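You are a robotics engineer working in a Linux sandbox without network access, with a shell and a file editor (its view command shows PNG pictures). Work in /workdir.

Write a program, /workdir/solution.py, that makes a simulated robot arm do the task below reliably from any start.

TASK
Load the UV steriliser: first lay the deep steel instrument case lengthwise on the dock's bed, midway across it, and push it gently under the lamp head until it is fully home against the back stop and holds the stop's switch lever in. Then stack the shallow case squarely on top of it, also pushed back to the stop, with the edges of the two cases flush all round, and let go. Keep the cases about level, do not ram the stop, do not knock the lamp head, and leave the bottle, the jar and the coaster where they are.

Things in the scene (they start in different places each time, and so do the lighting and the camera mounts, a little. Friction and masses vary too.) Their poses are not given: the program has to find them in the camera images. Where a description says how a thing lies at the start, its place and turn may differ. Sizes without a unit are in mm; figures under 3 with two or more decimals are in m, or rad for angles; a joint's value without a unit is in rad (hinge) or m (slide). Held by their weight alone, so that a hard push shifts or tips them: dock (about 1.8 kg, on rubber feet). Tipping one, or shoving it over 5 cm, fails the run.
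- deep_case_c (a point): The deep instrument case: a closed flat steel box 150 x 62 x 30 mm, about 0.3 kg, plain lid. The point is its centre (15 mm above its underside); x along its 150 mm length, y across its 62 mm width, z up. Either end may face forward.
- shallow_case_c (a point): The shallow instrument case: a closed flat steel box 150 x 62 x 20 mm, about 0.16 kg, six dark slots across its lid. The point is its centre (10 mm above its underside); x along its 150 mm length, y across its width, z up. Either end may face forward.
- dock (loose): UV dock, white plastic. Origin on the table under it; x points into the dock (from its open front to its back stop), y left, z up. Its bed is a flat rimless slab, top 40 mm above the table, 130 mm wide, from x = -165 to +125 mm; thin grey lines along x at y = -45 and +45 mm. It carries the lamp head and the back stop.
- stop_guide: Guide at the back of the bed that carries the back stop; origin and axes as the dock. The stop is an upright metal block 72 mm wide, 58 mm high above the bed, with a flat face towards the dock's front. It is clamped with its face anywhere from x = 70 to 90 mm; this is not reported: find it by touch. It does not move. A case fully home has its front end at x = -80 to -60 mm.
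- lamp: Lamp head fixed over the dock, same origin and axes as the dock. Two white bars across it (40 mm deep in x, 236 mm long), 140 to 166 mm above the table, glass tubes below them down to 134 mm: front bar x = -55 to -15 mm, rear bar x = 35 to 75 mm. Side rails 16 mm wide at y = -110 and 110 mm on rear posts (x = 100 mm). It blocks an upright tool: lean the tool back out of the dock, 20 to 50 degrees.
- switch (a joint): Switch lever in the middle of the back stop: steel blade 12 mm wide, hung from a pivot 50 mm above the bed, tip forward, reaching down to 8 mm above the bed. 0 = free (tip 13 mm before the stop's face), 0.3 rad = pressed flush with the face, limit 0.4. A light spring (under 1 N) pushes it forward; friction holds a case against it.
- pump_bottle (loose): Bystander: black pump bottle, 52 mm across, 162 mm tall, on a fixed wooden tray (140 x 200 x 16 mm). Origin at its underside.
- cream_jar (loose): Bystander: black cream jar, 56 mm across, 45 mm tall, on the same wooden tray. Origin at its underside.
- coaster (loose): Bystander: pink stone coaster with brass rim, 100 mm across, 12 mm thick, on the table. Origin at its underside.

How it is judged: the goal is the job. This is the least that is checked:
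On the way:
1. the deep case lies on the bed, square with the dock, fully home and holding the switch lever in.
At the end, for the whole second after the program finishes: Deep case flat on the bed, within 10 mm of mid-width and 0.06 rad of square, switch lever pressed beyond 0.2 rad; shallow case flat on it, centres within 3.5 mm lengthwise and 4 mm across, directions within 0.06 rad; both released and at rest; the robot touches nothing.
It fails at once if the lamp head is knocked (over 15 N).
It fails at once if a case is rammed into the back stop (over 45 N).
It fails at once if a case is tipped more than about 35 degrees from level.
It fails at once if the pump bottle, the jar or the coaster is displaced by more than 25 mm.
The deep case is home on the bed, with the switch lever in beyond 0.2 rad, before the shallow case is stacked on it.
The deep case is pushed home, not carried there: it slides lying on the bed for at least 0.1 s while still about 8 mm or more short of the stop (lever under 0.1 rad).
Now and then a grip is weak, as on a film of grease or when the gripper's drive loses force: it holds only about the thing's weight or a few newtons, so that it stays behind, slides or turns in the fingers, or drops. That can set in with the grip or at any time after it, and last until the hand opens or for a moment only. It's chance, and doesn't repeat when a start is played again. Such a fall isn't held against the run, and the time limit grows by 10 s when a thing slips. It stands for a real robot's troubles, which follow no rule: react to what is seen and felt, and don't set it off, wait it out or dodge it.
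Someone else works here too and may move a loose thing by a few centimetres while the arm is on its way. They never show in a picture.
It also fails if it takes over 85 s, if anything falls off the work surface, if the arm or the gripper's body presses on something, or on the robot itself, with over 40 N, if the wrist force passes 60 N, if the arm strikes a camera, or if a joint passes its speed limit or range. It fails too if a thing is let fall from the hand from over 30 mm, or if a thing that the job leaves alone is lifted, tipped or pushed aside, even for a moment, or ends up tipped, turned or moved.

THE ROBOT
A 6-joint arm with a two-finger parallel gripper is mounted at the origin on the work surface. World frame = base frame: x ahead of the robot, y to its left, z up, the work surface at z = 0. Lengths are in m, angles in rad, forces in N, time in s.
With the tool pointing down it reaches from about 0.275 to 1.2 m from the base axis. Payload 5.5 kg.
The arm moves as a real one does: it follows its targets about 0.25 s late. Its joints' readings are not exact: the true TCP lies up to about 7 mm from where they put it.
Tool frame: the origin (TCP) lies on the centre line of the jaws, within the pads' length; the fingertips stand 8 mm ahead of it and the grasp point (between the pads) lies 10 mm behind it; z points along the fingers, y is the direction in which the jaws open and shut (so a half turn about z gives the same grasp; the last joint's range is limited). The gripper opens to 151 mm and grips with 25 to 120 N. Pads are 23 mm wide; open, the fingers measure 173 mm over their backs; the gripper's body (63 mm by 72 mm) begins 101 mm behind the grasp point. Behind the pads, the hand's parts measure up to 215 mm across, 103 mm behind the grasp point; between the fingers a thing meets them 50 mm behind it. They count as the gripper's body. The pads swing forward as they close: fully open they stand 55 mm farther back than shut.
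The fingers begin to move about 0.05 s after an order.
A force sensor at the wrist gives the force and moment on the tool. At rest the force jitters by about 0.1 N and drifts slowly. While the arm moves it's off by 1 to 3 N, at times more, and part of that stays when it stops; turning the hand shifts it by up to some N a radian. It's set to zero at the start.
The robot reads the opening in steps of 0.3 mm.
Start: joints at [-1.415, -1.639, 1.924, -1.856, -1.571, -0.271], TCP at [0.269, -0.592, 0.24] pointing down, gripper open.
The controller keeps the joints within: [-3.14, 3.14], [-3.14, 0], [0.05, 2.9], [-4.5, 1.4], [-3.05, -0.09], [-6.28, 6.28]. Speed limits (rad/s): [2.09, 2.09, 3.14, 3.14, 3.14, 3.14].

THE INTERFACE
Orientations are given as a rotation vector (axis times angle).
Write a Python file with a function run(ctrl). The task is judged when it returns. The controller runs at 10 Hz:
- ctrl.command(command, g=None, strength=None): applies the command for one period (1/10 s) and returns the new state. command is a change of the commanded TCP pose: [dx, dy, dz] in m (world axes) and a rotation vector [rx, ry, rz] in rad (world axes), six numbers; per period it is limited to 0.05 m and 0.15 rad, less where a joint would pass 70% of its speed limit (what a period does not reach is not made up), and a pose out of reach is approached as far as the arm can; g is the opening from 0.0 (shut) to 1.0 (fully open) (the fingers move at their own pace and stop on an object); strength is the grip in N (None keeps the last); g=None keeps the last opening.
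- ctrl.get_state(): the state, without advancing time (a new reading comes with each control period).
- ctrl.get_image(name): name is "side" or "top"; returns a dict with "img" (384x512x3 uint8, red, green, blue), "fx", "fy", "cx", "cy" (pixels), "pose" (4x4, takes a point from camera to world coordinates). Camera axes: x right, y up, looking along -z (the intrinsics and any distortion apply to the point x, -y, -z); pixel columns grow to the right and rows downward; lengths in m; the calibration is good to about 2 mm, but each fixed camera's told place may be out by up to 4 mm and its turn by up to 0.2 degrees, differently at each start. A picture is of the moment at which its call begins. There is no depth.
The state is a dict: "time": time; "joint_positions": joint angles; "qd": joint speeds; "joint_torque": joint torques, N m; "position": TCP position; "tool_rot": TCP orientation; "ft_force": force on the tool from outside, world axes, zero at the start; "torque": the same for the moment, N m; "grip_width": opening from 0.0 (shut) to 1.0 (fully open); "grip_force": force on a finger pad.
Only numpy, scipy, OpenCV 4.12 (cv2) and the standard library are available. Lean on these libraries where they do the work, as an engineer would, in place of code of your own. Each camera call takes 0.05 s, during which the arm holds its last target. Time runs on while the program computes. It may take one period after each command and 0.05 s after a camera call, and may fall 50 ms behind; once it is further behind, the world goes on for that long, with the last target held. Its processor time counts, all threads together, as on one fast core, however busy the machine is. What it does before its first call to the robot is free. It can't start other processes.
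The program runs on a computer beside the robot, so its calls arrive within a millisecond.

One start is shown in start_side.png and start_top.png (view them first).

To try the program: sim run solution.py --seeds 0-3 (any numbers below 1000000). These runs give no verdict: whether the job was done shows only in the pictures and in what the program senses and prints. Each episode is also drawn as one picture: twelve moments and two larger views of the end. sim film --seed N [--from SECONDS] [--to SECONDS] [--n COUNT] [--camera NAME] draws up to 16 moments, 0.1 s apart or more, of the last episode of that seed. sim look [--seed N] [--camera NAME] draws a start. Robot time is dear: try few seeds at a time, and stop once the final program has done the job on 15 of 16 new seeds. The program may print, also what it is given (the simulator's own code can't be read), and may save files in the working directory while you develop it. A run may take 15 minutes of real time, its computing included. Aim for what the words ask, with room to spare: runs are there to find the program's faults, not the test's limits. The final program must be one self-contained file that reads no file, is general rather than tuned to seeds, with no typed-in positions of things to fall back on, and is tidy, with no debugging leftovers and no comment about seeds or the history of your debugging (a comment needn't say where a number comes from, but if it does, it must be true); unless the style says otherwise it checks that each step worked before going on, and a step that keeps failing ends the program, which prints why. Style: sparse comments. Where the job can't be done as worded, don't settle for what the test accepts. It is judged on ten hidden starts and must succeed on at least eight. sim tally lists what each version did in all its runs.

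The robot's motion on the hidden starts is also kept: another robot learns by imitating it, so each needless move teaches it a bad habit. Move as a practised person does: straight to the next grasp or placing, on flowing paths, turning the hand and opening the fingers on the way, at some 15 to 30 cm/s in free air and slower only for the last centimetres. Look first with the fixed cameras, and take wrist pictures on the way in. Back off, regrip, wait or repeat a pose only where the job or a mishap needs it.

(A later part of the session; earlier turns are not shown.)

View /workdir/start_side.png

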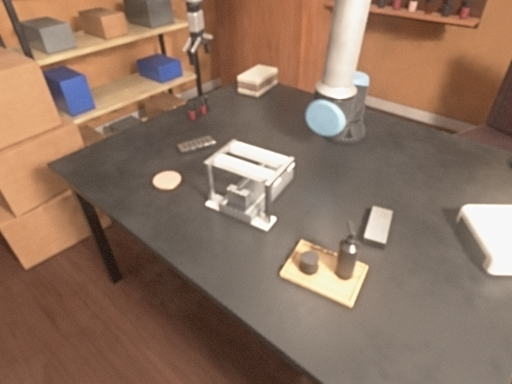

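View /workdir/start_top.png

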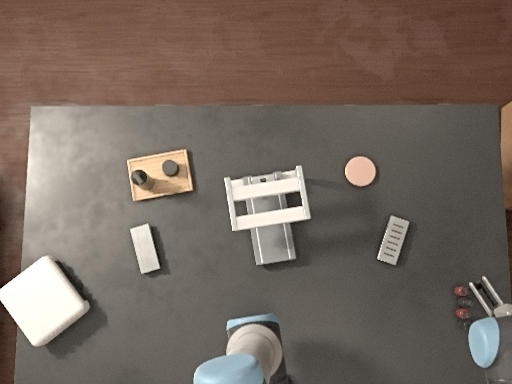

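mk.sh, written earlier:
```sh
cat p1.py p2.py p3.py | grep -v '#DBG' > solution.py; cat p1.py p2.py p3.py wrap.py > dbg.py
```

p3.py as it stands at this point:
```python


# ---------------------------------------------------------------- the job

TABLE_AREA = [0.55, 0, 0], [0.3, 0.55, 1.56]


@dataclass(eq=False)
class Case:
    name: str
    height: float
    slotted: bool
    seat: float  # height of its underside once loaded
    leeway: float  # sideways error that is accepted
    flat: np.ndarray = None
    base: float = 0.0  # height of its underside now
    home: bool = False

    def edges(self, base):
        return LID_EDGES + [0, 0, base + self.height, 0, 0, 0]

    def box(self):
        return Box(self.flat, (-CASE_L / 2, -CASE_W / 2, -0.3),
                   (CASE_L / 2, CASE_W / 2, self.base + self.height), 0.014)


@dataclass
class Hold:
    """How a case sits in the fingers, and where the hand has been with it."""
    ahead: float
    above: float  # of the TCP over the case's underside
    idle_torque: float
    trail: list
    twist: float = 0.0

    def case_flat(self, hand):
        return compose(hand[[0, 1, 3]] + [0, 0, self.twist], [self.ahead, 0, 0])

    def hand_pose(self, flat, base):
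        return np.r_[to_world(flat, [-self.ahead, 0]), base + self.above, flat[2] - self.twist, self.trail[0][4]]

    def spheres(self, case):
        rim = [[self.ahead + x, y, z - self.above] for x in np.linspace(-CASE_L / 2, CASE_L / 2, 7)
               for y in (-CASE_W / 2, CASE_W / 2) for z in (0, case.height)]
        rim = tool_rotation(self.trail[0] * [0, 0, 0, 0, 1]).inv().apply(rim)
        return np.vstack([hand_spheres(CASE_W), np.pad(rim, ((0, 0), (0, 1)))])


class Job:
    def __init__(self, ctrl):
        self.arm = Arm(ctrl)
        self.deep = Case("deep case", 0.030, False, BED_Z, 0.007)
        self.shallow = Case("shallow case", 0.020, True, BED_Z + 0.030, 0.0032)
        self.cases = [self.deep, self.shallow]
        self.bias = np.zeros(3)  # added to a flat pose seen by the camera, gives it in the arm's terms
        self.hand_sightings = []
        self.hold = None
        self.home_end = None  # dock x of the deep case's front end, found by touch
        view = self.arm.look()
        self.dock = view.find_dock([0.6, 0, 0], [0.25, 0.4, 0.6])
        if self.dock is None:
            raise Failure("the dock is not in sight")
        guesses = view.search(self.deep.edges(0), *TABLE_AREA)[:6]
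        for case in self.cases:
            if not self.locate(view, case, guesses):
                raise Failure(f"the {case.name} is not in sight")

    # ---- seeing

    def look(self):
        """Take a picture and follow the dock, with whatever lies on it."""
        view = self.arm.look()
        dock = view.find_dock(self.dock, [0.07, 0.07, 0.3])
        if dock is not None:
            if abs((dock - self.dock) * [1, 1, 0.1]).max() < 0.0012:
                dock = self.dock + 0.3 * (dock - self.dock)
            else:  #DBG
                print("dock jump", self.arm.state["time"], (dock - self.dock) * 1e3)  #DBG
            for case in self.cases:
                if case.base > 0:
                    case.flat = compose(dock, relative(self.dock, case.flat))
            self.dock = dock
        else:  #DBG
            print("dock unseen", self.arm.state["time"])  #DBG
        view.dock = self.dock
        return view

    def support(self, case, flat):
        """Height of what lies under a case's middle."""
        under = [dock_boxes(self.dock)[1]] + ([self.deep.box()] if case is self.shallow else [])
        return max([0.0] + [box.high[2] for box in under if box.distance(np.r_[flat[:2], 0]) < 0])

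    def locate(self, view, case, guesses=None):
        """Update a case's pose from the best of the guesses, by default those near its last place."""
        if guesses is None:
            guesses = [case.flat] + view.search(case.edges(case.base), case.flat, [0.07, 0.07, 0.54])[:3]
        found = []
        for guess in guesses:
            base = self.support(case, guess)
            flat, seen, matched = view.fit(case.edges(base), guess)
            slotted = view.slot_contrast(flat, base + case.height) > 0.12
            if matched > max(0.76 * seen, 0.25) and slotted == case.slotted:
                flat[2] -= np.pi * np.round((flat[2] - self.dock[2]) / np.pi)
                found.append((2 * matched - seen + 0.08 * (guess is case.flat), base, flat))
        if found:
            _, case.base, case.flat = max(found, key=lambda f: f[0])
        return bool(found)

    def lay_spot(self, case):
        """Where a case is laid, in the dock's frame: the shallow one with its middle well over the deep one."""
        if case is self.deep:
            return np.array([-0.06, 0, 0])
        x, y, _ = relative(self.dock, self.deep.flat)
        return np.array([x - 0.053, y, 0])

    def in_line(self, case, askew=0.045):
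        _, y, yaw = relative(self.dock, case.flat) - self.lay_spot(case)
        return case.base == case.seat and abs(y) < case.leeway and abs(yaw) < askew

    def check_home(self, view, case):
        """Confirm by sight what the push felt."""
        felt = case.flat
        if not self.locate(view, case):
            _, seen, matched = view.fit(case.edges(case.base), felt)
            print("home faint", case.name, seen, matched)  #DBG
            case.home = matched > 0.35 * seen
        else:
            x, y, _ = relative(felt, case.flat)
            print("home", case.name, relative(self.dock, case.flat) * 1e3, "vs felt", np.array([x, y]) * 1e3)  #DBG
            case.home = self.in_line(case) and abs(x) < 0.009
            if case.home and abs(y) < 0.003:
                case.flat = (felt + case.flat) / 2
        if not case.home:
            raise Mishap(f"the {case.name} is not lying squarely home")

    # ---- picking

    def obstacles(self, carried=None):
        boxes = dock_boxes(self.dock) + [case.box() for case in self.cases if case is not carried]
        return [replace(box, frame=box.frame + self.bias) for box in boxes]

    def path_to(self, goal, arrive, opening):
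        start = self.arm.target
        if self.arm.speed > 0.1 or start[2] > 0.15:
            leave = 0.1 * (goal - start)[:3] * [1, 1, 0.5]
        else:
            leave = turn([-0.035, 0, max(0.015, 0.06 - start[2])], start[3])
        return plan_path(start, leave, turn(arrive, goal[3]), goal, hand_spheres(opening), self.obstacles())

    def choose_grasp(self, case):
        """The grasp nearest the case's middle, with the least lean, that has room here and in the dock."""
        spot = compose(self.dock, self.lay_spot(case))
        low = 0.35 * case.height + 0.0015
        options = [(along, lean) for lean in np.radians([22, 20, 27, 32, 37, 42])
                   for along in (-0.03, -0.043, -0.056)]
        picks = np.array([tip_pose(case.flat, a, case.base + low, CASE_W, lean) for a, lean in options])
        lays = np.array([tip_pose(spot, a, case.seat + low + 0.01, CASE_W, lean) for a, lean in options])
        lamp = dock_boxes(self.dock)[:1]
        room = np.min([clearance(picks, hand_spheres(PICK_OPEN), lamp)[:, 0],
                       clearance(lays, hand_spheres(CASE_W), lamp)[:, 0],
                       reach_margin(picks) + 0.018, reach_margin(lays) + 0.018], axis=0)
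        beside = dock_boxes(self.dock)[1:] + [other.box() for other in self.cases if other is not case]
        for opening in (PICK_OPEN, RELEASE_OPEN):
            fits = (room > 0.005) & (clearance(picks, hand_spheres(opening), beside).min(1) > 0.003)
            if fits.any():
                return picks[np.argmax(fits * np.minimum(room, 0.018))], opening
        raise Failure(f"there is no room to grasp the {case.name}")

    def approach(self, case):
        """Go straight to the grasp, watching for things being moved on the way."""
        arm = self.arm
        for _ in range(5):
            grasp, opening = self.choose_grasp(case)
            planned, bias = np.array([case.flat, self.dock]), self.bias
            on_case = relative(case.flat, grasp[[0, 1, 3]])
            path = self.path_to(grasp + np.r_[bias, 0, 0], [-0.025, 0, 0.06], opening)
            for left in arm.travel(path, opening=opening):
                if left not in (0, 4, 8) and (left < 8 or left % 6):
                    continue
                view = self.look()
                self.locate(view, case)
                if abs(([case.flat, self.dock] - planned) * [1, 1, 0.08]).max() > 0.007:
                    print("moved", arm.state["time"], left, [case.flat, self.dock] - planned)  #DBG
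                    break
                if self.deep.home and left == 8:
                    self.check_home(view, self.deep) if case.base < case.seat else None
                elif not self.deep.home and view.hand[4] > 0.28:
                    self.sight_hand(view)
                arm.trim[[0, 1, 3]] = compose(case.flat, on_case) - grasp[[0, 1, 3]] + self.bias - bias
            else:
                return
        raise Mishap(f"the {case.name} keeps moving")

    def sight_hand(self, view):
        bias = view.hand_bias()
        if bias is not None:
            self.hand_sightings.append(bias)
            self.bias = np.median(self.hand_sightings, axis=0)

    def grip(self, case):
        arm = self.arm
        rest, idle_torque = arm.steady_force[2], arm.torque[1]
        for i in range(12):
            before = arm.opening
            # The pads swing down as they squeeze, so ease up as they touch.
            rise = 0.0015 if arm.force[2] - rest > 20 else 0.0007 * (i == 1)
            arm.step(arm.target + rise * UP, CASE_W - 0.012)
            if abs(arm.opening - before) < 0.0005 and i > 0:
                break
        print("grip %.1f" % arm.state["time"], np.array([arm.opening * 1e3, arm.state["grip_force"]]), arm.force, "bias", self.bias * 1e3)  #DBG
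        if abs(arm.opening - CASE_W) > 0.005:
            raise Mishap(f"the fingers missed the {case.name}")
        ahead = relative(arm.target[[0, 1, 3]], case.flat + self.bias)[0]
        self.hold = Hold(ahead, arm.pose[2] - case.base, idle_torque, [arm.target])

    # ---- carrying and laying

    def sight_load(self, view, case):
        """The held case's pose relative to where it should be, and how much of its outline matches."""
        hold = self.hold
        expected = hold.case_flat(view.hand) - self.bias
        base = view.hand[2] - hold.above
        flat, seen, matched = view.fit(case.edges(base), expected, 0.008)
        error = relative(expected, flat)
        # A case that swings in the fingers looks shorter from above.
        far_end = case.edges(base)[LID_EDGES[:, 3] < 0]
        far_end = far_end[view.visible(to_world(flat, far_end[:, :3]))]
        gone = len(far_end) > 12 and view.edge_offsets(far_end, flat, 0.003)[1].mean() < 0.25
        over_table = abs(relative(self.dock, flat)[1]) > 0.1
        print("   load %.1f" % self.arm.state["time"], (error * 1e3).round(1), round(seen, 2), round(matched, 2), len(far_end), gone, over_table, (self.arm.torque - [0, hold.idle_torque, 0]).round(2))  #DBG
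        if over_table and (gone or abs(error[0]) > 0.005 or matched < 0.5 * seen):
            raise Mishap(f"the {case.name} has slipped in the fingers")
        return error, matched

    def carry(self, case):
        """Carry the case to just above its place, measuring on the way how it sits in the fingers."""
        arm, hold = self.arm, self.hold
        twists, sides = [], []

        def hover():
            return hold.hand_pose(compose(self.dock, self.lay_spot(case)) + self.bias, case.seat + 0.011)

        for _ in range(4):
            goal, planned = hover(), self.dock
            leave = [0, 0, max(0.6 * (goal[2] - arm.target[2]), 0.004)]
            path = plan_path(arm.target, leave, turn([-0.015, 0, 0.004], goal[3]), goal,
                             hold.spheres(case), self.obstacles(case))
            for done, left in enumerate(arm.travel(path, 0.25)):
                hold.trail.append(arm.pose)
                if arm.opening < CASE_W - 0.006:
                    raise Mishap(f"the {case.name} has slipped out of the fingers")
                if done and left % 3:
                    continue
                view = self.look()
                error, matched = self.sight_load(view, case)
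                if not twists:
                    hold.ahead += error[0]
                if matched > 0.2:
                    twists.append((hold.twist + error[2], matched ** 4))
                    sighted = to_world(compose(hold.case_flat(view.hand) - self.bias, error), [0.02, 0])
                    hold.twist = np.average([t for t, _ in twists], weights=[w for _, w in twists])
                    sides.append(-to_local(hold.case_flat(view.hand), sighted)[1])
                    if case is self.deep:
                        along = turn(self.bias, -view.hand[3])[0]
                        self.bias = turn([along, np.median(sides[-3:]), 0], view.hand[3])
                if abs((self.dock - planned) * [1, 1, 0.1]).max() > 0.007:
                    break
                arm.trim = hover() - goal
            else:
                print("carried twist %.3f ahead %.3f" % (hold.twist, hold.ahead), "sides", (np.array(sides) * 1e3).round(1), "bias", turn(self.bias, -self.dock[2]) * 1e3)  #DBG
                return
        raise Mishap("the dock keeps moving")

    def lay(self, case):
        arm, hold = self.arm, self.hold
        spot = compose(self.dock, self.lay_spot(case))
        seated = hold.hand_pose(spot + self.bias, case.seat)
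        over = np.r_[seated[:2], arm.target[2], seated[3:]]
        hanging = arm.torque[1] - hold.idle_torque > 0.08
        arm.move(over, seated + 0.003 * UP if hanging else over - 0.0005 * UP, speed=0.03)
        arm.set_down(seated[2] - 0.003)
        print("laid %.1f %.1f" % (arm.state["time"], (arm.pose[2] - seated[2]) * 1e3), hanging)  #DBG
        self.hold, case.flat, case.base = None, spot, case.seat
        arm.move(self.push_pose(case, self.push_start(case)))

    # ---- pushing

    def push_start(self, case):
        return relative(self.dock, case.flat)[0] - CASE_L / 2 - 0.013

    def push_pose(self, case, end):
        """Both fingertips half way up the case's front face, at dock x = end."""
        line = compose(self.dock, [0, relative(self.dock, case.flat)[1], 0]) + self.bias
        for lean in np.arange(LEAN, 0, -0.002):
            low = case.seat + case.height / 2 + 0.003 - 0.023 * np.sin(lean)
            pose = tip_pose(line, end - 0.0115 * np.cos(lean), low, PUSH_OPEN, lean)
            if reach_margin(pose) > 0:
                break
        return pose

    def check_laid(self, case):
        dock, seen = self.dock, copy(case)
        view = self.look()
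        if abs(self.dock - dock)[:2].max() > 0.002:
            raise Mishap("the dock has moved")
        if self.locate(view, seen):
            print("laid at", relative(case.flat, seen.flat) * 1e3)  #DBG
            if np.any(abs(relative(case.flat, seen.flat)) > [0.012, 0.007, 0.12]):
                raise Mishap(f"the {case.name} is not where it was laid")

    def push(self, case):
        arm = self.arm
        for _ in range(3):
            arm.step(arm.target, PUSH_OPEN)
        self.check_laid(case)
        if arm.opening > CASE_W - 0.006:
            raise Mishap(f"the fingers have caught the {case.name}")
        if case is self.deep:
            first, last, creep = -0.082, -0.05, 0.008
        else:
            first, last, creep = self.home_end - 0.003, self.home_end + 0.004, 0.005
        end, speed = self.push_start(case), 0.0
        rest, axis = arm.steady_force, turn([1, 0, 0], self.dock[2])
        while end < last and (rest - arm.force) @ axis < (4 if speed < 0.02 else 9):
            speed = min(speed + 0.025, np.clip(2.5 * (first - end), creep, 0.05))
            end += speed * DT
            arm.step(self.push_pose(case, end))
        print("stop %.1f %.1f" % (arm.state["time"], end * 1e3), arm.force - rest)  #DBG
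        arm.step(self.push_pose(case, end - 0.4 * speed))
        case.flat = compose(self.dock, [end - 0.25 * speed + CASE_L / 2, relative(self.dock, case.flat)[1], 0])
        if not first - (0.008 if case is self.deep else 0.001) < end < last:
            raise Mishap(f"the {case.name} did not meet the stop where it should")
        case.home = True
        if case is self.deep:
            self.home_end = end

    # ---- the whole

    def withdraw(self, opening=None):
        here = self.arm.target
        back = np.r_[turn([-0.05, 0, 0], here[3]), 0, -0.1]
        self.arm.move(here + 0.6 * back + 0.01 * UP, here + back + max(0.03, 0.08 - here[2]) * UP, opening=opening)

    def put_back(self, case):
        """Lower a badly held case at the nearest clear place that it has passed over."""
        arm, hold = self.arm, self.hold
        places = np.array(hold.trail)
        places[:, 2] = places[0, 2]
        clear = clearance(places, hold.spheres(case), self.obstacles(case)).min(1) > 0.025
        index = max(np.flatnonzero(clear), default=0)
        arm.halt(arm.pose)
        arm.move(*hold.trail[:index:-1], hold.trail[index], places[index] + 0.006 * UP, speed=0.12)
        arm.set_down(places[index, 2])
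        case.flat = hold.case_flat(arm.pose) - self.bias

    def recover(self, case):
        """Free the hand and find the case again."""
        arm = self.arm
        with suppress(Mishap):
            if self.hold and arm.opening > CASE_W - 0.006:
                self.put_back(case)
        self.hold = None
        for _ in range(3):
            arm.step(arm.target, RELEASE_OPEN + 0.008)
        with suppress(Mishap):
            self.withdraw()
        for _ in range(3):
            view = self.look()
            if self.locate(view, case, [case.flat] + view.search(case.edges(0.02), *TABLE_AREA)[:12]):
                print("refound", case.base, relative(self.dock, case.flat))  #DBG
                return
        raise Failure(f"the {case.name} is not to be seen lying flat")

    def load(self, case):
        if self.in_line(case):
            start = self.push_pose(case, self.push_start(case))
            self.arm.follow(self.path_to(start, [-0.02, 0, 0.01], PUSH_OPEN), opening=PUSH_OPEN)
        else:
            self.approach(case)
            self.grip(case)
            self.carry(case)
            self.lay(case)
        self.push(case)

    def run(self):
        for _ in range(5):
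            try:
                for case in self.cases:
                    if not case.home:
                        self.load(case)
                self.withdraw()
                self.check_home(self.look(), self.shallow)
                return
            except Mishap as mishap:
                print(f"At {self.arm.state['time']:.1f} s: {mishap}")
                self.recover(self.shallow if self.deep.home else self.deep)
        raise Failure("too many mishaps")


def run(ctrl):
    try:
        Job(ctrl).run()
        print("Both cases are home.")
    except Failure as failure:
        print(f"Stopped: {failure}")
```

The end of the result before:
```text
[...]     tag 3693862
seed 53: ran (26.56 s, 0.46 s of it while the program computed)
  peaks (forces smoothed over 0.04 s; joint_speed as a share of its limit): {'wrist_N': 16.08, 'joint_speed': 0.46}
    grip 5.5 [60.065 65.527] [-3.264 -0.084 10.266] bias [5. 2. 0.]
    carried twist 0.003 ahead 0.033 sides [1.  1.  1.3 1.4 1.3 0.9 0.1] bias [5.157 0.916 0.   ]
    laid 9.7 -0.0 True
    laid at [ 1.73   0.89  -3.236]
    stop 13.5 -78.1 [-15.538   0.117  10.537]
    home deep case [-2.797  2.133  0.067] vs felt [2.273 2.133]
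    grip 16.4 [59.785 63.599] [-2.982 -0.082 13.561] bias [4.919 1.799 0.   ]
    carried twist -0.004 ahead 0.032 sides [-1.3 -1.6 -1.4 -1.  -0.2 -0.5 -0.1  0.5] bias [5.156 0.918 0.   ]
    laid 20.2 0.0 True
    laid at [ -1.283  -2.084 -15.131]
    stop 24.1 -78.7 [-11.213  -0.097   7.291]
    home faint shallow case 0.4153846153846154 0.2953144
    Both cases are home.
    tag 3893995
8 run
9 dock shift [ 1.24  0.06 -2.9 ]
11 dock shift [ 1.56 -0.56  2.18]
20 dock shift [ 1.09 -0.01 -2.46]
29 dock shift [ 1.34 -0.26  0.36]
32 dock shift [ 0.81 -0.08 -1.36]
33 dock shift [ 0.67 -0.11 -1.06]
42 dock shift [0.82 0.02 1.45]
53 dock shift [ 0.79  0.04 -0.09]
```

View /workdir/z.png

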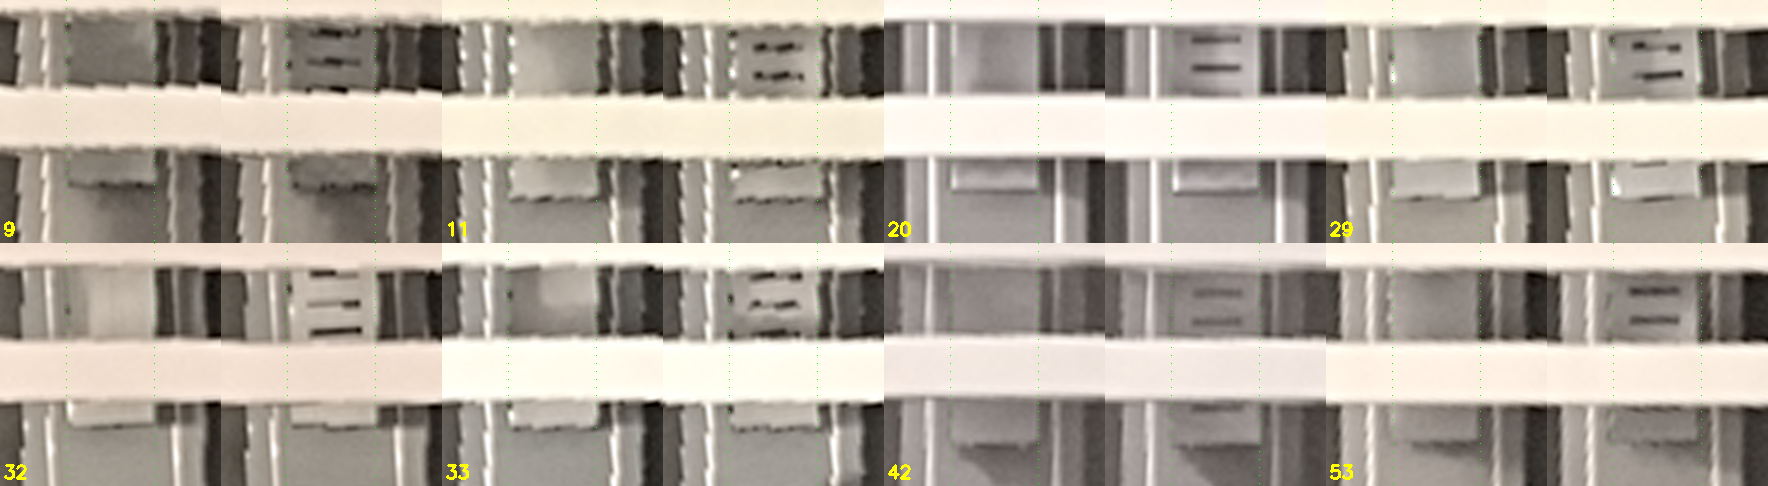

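```bash
cd /workdir; python3 - <<'E'
s=open('p3.py').read()
def rep(a,b):
    global s
    assert s.count(a)==1,a
    s=s.replace(a,b)
rep("if matched > max(0.76 * seen, 0.25) and","if matched > max((0.62 if base else 0.76) * seen, 0.22) and")
rep("""            if case.home and abs(y) < 0.003:
                case.flat = (felt + case.flat) / 2
""","""            # A small difference between sight and touch is the camera's offset, not a shift of the case.
            self.bias = self.bias - turn([0, np.clip(y, -0.003, 0.003), 0], self.dock[2])
""")
rep("-0.082, -0.05, 0.008","-0.08, -0.05, 0.006")
rep("self.home_end - 0.003, self.home_end + 0.004, 0.005","self.home_end - 0.002, self.home_end + 0.005, 0.004")
rep("(4 if speed < 0.02 else 9)","(3.5 if speed < 0.02 else 9)")
rep("""        arm.step(self.push_pose(case, end - 0.4 * speed))
        case.flat = compose(self.dock, [end - 0.25 * speed + CASE_L / 2,""","""        end -= LAG * speed
        arm.step(self.push_pose(case, end - 0.003))
        case.flat = compose(self.dock, [end + CASE_L / 2,""")
rep("if not first - (0.008 if case is self.deep else 0.001) < end < last:","if not first - (0.01 if case is self.deep else 0.001) < end < last - LAG * speed:")
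open('p3.py','w').write(s)
s=open('p1.py').read();rep("DT = 0.1\n","DT, LAG = 0.1, 0.25\n");open('p1.py','w').write(s)
E
cat > inj.py <<'E'

_run2 = run
def run(ctrl):
    import json
    plan=json.load(open('/workdir/plan.json'))
    class W:
        n=0;k=0;closed=False;cfg=None
        def command(s,c,g=None,st=None):
            if g is not None:
                cl=abs(g*.151-.05)<1e-4
                if cl and not s.closed:s.n+=1;s.k=0
                s.closed=cl
            s.k+=1
            n,k,dur,w=s.cfg
            if s.closed and s.n==n:
                if s.k==k:print('INJECT',ctrl.get_state()['time'],s.cfg)
                g=w/151 if k<=s.k<k+dur else .05/.151
            return ctrl.command(c,g,st)
        def get_state(s):return ctrl.get_state()
        def get_image(s,n):
            r=ctrl.get_image(n)
            if s.cfg is None:s.cfg=plan["%d"%(abs(r['pose'][0][3])*1e7)]
            return r
    _run2(W())
E
echo 'cat dbg.py inj.py > loosen.py' >> mk.sh; sh mk.sh
echo '{"3747310":[1,5,99,61.9],"3596986":[1,12,3,68],"3693747":[2,12,1,62.5],"3826371":[2,5,99,61.9]}' > plan.json
sim run loosen.py --seeds 0-3 > b2.txt; grep -v -e drawn -e printed b2.txt | cut -c1-200
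```

```text
seed 0: ran (34.94 s, 0.64 s of it while the program computed)
  peaks (forces smoothed over 0.04 s; joint_speed as a share of its limit): {'wrist_N': 15.57, 'joint_speed': 0.44}
    grip 5.3 [60.344 64.792] [-3.316 -0.884 11.511] bias [ 0. -8.  0.]
    INJECT 5.3167 [1, 5, 99, 61.9]
       load 5.4 [ 2.5 -5.1 43.5] 0.58 0.58 18 False True [ 0.12 -0.69  0.04]
       load 5.7 [ -1.3  -0.3 -13.5] 0.58 0.57 18 False True [0.08 0.62 0.02]
       load 6.0 [ -6.2  -1.7 -83.2] 0.55 0.54 18 False True [0.3  0.47 0.13]
    At 6.0 s: the deep case has slipped in the fingers
    refound 0.0 [-0.136  0.267  0.099]
    grip 12.0 [60.065 65.722] [-2.751  0.636 11.042] bias [ 0. -6.  0.]
       load 12.1 [ 1.9 -3.3 21.9] 0.58 0.58 18 False True [ 0.41 -1.02  0.15]
       load 12.2 [-0.4  0.1 -4. ] 0.57 0.57 18 False True [0.03 0.54 0.01]
       load 12.6 [-0.2 -0.  -2. ] 0.58 0.56 18 False True [0.25 0.61 0.11]
       load 12.9 [-0.4 -0.   3.5] 0.58 0.58 18 False True [0.11 0.58 0.05]
       load 13.3 [-0.3  0.4 14.5] 0.51 0.5 14 False True [0.07 0.58 0.03]
       load 13.6 [ 0.   1.9 -2.9] 0.28 0.28 0 False False [-0.06  0.57 -0.02]
       load 14.0 [ 0.   1.5 -6.3] 0.22 0.22 0 False False [-0.09  0.58 -0.03]
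       load 14.3 [-1.2  0.6 10.9] 0.29 0.22 18 False False [-0.05  0.56 -0.01]
    carried twist 0.022 ahead 0.032 sides [-2.  -2.1 -2.  -2.  -2.6 -3.8 -4.  -4.6] bias [ 0.736 -4.005  0.   ]
    laid 15.7 0.4 True
    laid at [-1.336  0.296 -0.122]
    stop 22.1 -62.3 [-10.747   2.421   9.065]
    home deep case [12.208  0.177 -0.41 ] vs felt [0.977 0.177]
    grip 24.9 [59.506 63.785] [-3.292  1.851 13.687] bias [-0.104 -4.244  0.   ]
       load 25.0 [  0.6   1.  -11.7] 0.65 0.65 18 False True [-0.11 -1.33 -0.15]
       load 25.3 [-0.2  2.  -2.6] 0.65 0.65 18 False True [-0.06  0.42 -0.02]
       load 25.7 [-0.1  1.1 -0.5] 0.64 0.62 18 False True [-0.21  0.39 -0.08]
       load 26.0 [-0.2  1.3 -5.1] 0.48 0.48 8 False True [-0.08  0.31 -0.03]
       load 26.4 [-4.6  0.7 -2.3] 0.25 0.25 0 False False [0.05 0.29 0.02]
       load 26.7 [-2.   0.4 -3.7] 0.36 0.32 18 False False [0.07 0.3  0.03]
       load 27.1 [-2.4  0.  -2.6] 0.36 0.3 18 False False [0.05 0.28 0.02]
    carried twist -0.014 ahead 0.044 sides [-5.8 -6.2 -5.3 -5.5 -4.8 -4.5 -4.2] bias [ 0.738 -4.181  0.   ]
    laid 28.3 1.0 True
    laid at [  2.182  -0.522 -10.078]
    stop 32.5 -62.9 [-8.52   1.427  6.877]
    home shallow case [11.787  0.563 -2.375] vs felt [0.71  0.386]
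    Both cases are home.
    tag 3747310
seed 1: stopped at 5.93 s: the force at the wrist passed 60 N (5.93 s, 0.38 s of it while the program computed)
  peaks (forces smoothed over 0.04 s; joint_speed as a share of its limit): {'wrist_N': 60.7, 'joint_speed': 0.29}
    grip 3.9 [60.065 65.561] [-2.507  2.169 12.067] bias [  4. -12.   0.]
       load 4.0 [ 0.4 -0.1  0.4] 0.59 0.58 18 False True [ 0.05 -1.22 -0.07]
       load 4.3 [ 0.6  0.  -8.3] 0.58 0.58 18 False True [-0.08  0.75 -0.02]
       load 4.6 [ 0.6 -0.1 -3.3] 0.59 0.59 18 False True [-0.25  0.66 -0.11]
    INJECT 4.7833 [1, 12, 3, 68]
       load 5.0 [ -8.6  -2.2 -81.7] 0.54 0.52 18 False True [-0.05  0.   -0.02]
    At 5.0 s: the deep case has slipped in the fingers
seed 2: ran (32.23 s, 0.63 s of it while the program computed)
  peaks (forces smoothed over 0.04 s; joint_speed as a share of its limit): {'wrist_N': 19.3, 'joint_speed': 0.31}; upsets: ['deep_case was moved 19 mm at 2.0 s']
    moved 2.275 8 [[ 0.017 -0.009 -0.001]
     [-0.    -0.     0.   ]]
    grip 4.1 [60.065 64.531] [-2.597  1.34  12.706] bias [-4. -8.  0.]
       load 4.2 [ 2.1 -2.5 25.9] 0.61 0.6 18 False True [ 0.08 -1.26 -0.06]
       load 4.3 [-0.2  0.   5.3] 0.6 0.6 18 False True [-0.04  0.46 -0.01]
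       load 4.7 [-0.  -0.2 -3.3] 0.6 0.6 18 False True [-0.22  0.35 -0.09]
       load 5.0 [-0.1 -0.8 -5. ] 0.59 0.59 18 False True [-0.09  0.37 -0.04]
       load 5.4 [-0.6 -0.8  1.4] 0.6 0.6 18 False True [-0.06  0.37 -0.03]
       load 5.7 [ -1.   -0.4 -12.7] 0.4 0.4 13 False True [-0.04  0.38 -0.02]
       load 6.1 [-0.7 -0.7 19.3] 0.33 0.31 18 False False [0.06 0.39 0.02]
       load 6.4 [-5.9 -0.2  8.1] 0.2 0.2 0 False False [0.09 0.41 0.04]
       load 6.8 [-4.  -0.  20.1] 0.31 0.18 18 True False [0.07 0.37 0.03]
    carried twist 0.026 ahead 0.033 sides [-5.  -4.9 -4.7 -4.  -3.8 -3.4 -3.4] bias [-2.646 -3.373  0.   ]
    laid 8.1 0.4 True
    laid at [-2.648 -0.094  2.415]
    stop 13.8 -67.1 [-10.065   1.918   8.908]
    home deep case [ 7.174 -0.006 -7.091] vs felt [ 0.743 -0.006]
    grip 16.7 [59.785 65.061] [-2.969 -0.832 11.685] bias [-3.165 -2.884  0.   ]
       load 16.8 [ 1.7 -2.  25.1] 0.59 0.58 18 False True [ 0.09 -1.15  0.08]
       load 17.0 [  0.5  -2.4 -19.1] 0.6 0.6 18 False True [0.02 0.28 0.01]
       load 17.3 [ 0.9 -3.6 35.5] 0.59 0.59 18 False True [0.15 0.25 0.05]
    INJECT 17.575 [2, 12, 1, 62.5]
       load 17.7 [-1.3 -2.6  1.5] 0.6 0.57 18 False True [0.18 0.1  0.07]
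    At 17.9 s: the shallow case has slipped out of the fingers
    refound 0.0 [-0.134  0.233  0.336]
    home deep case [ 7.255  0.124 -5.317] vs felt [0.081 0.13 ]
    grip 21.7 [59.506 64.819] [-2.759 -0.789 11.992] bias [-3.187 -3.012  0.   ]
       load 21.8 [ 1.6 -1.7 21.7] 0.6 0.58 18 False True [ 0.05 -1.11  0.03]
       load 22.0 [-0.3 -2.6 -3.8] 0.6 0.6 18 False True [0.02 0.28 0.01]
       load 22.3 [-0.1 -2.5  3.7] 0.58 0.58 18 False True [0.13 0.25 0.04]
       load 22.7 [-0.1 -1.9 11.1] 0.58 0.57 18 False True [0.14 0.24 0.05]
       load 23.0 [-0.1 -0.5 -6.1] 0.5 0.49 13 False True [0.06 0.25 0.02]
       load 23.4 [ 0.  -0.3  7.5] 0.24 0.24 0 False False [-0.02  0.23 -0.01]
       load 23.7 [-0.2 -0.2 -4.2] 0.32 0.22 18 False False [-0.06  0.24 -0.04]
       load 24.1 [ -0.   -0.8 -14.2] 0.32 0.25 18 False False [-0.03  0.22 -0.02]
    carried twist 0.023 ahead 0.032 sides [ 0.1  0.2  0.1 -0.8 -2.4 -3.3 -3.2 -2.4] bias [-2.647 -3.496  0.   ]
    laid 25.5 0.1 True
    laid at [ 4.557 -0.094 -4.098]
    stop 29.8 -67.7 [-5.384  1.275  4.259]
    home shallow case [ 6.682  0.345 11.03 ] vs felt [0.42  0.221]
    Both cases are home.
    tag 3693747
seed 3: ran (33.62 s, 0.72 s of it while the program computed)
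  peaks (forces smoothed over 0.04 s; joint_speed as a share of its limit): {'wrist_N': 12.46, 'joint_speed': 0.49}; upsets: ['deep_case was moved 25 mm at 3.5 s']
    moved 3.6917 12 [[-0.013  0.021 -0.002]
     [ 0.     0.    -0.001]]
    grip 5.8 [60.065 65.417] [-2.078 -1.121 11.206] bias [4. 0. 0.]
       load 5.9 [ 2.  -3.5 25.4] 0.56 0.56 18 False True [ 0.12 -1.2   0.05]
       load 6.3 [ 0.1  0.  -1.6] 0.57 0.57 18 False True [0.22 0.65 0.08]
       load 6.6 [-0.   0.1 10.1] 0.57 0.57 18 False True [0.18 0.6  0.06]
       load 7.0 [0.  0.7 5.6] 0.57 0.57 18 False True [0.08 0.6  0.02]
       load 7.3 [0.4 1.  3. ] 0.57 0.56 18 False True [0.07 0.61 0.02]
       load 7.7 [ 0.9  1.7 -6.1] 0.49 0.49 14 False True [0.07 0.61 0.02]
       load 8.0 [-0.   1.5  3.3] 0.25 0.25 0 False False [-0.05  0.58 -0.02]
       load 8.4 [ 0.   1.2 32.5] 0.18 0.18 0 False False [-0.1   0.59 -0.05]
       load 8.7 [-2.1  1.2  3.1] 0.28 0.16 18 True False [-0.05  0.56 -0.02]
    carried twist 0.029 ahead 0.033 sides [3.7 3.6 3.4 2.9 2.4 1.3 0.7] bias [3.469 1.215 0.   ]
    laid 10.1 0.4 True
    laid at [-0.578  1.368  1.962]
    stop 13.7 -79.1 [-10.594   0.405   8.467]
    home deep case [-3.507  1.265 -2.155] vs felt [2.062 1.265]
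    grip 16.4 [59.506 64.324] [-2.213  0.651 12.173] bias [3.471 0.051 0.   ]
    INJECT 16.3917 [2, 5, 99, 61.9]
       load 16.5 [ 0.8  0.6 -1. ] 0.55 0.55 18 False True [ 0.05  0.23 -0.01]
       load 16.7 [-0.4  1.2  5.7] 0.55 0.55 18 False True [-0.02  0.31 -0.02]
       load 17.1 [-7.9  1.6 45.7] 0.53 0.53 18 False True [-0.15  0.25 -0.06]
    At 17.1 s: the shallow case has slipped in the fingers
    refound 0.0 [-0.079 -0.191 -0.115]
    home deep case [-3.51   1.384 -5.328] vs felt [-0.003  0.12 ]
    grip 23.5 [59.506 64.342] [-1.934  0.985 11.662] bias [ 3.475 -0.068  0.   ]
       load 23.6 [0.8 0.5 2.9] 0.55 0.55 18 False True [-0.02 -1.16 -0.11]
       load 23.8 [0.1 0.4 0.7] 0.55 0.55 18 False True [-0.01  0.31 -0.01]
       load 24.2 [ 0.2  0.1 -0.4] 0.55 0.55 18 False True [-0.13  0.24 -0.07]
       load 24.5 [  0.5   0.2 -10.9] 0.4 0.4 13 False True [-0.11  0.24 -0.05]
       load 24.9 [ 0.4 -0.5 18.2] 0.3 0.3 18 False False [0.03 0.23 0.01]
       load 25.2 [-0.9 -1.2 17.4] 0.28 0.26 18 False False [0.08 0.28 0.03]
       load 25.6 [-2.5 -0.4 60.9] 0.27 0.13 18 False False [0.04 0.24 0.02]
    carried twist 0.003 ahead 0.031 sides [-0.2 -0.2  0.1  0.1  0.   0.7] bias [ 3.471 -0.178  0.   ]
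    laid 26.9 0.5 True
    laid at [ 1.038 -1.911 -3.736]
    stop 31.2 -79.6 [-9.339  0.878  7.156]
    home shallow case [-3.118  2.03   6.655] vs felt [2.511 0.646]
    Both cases are home.
    tag 3826371
4 run
```

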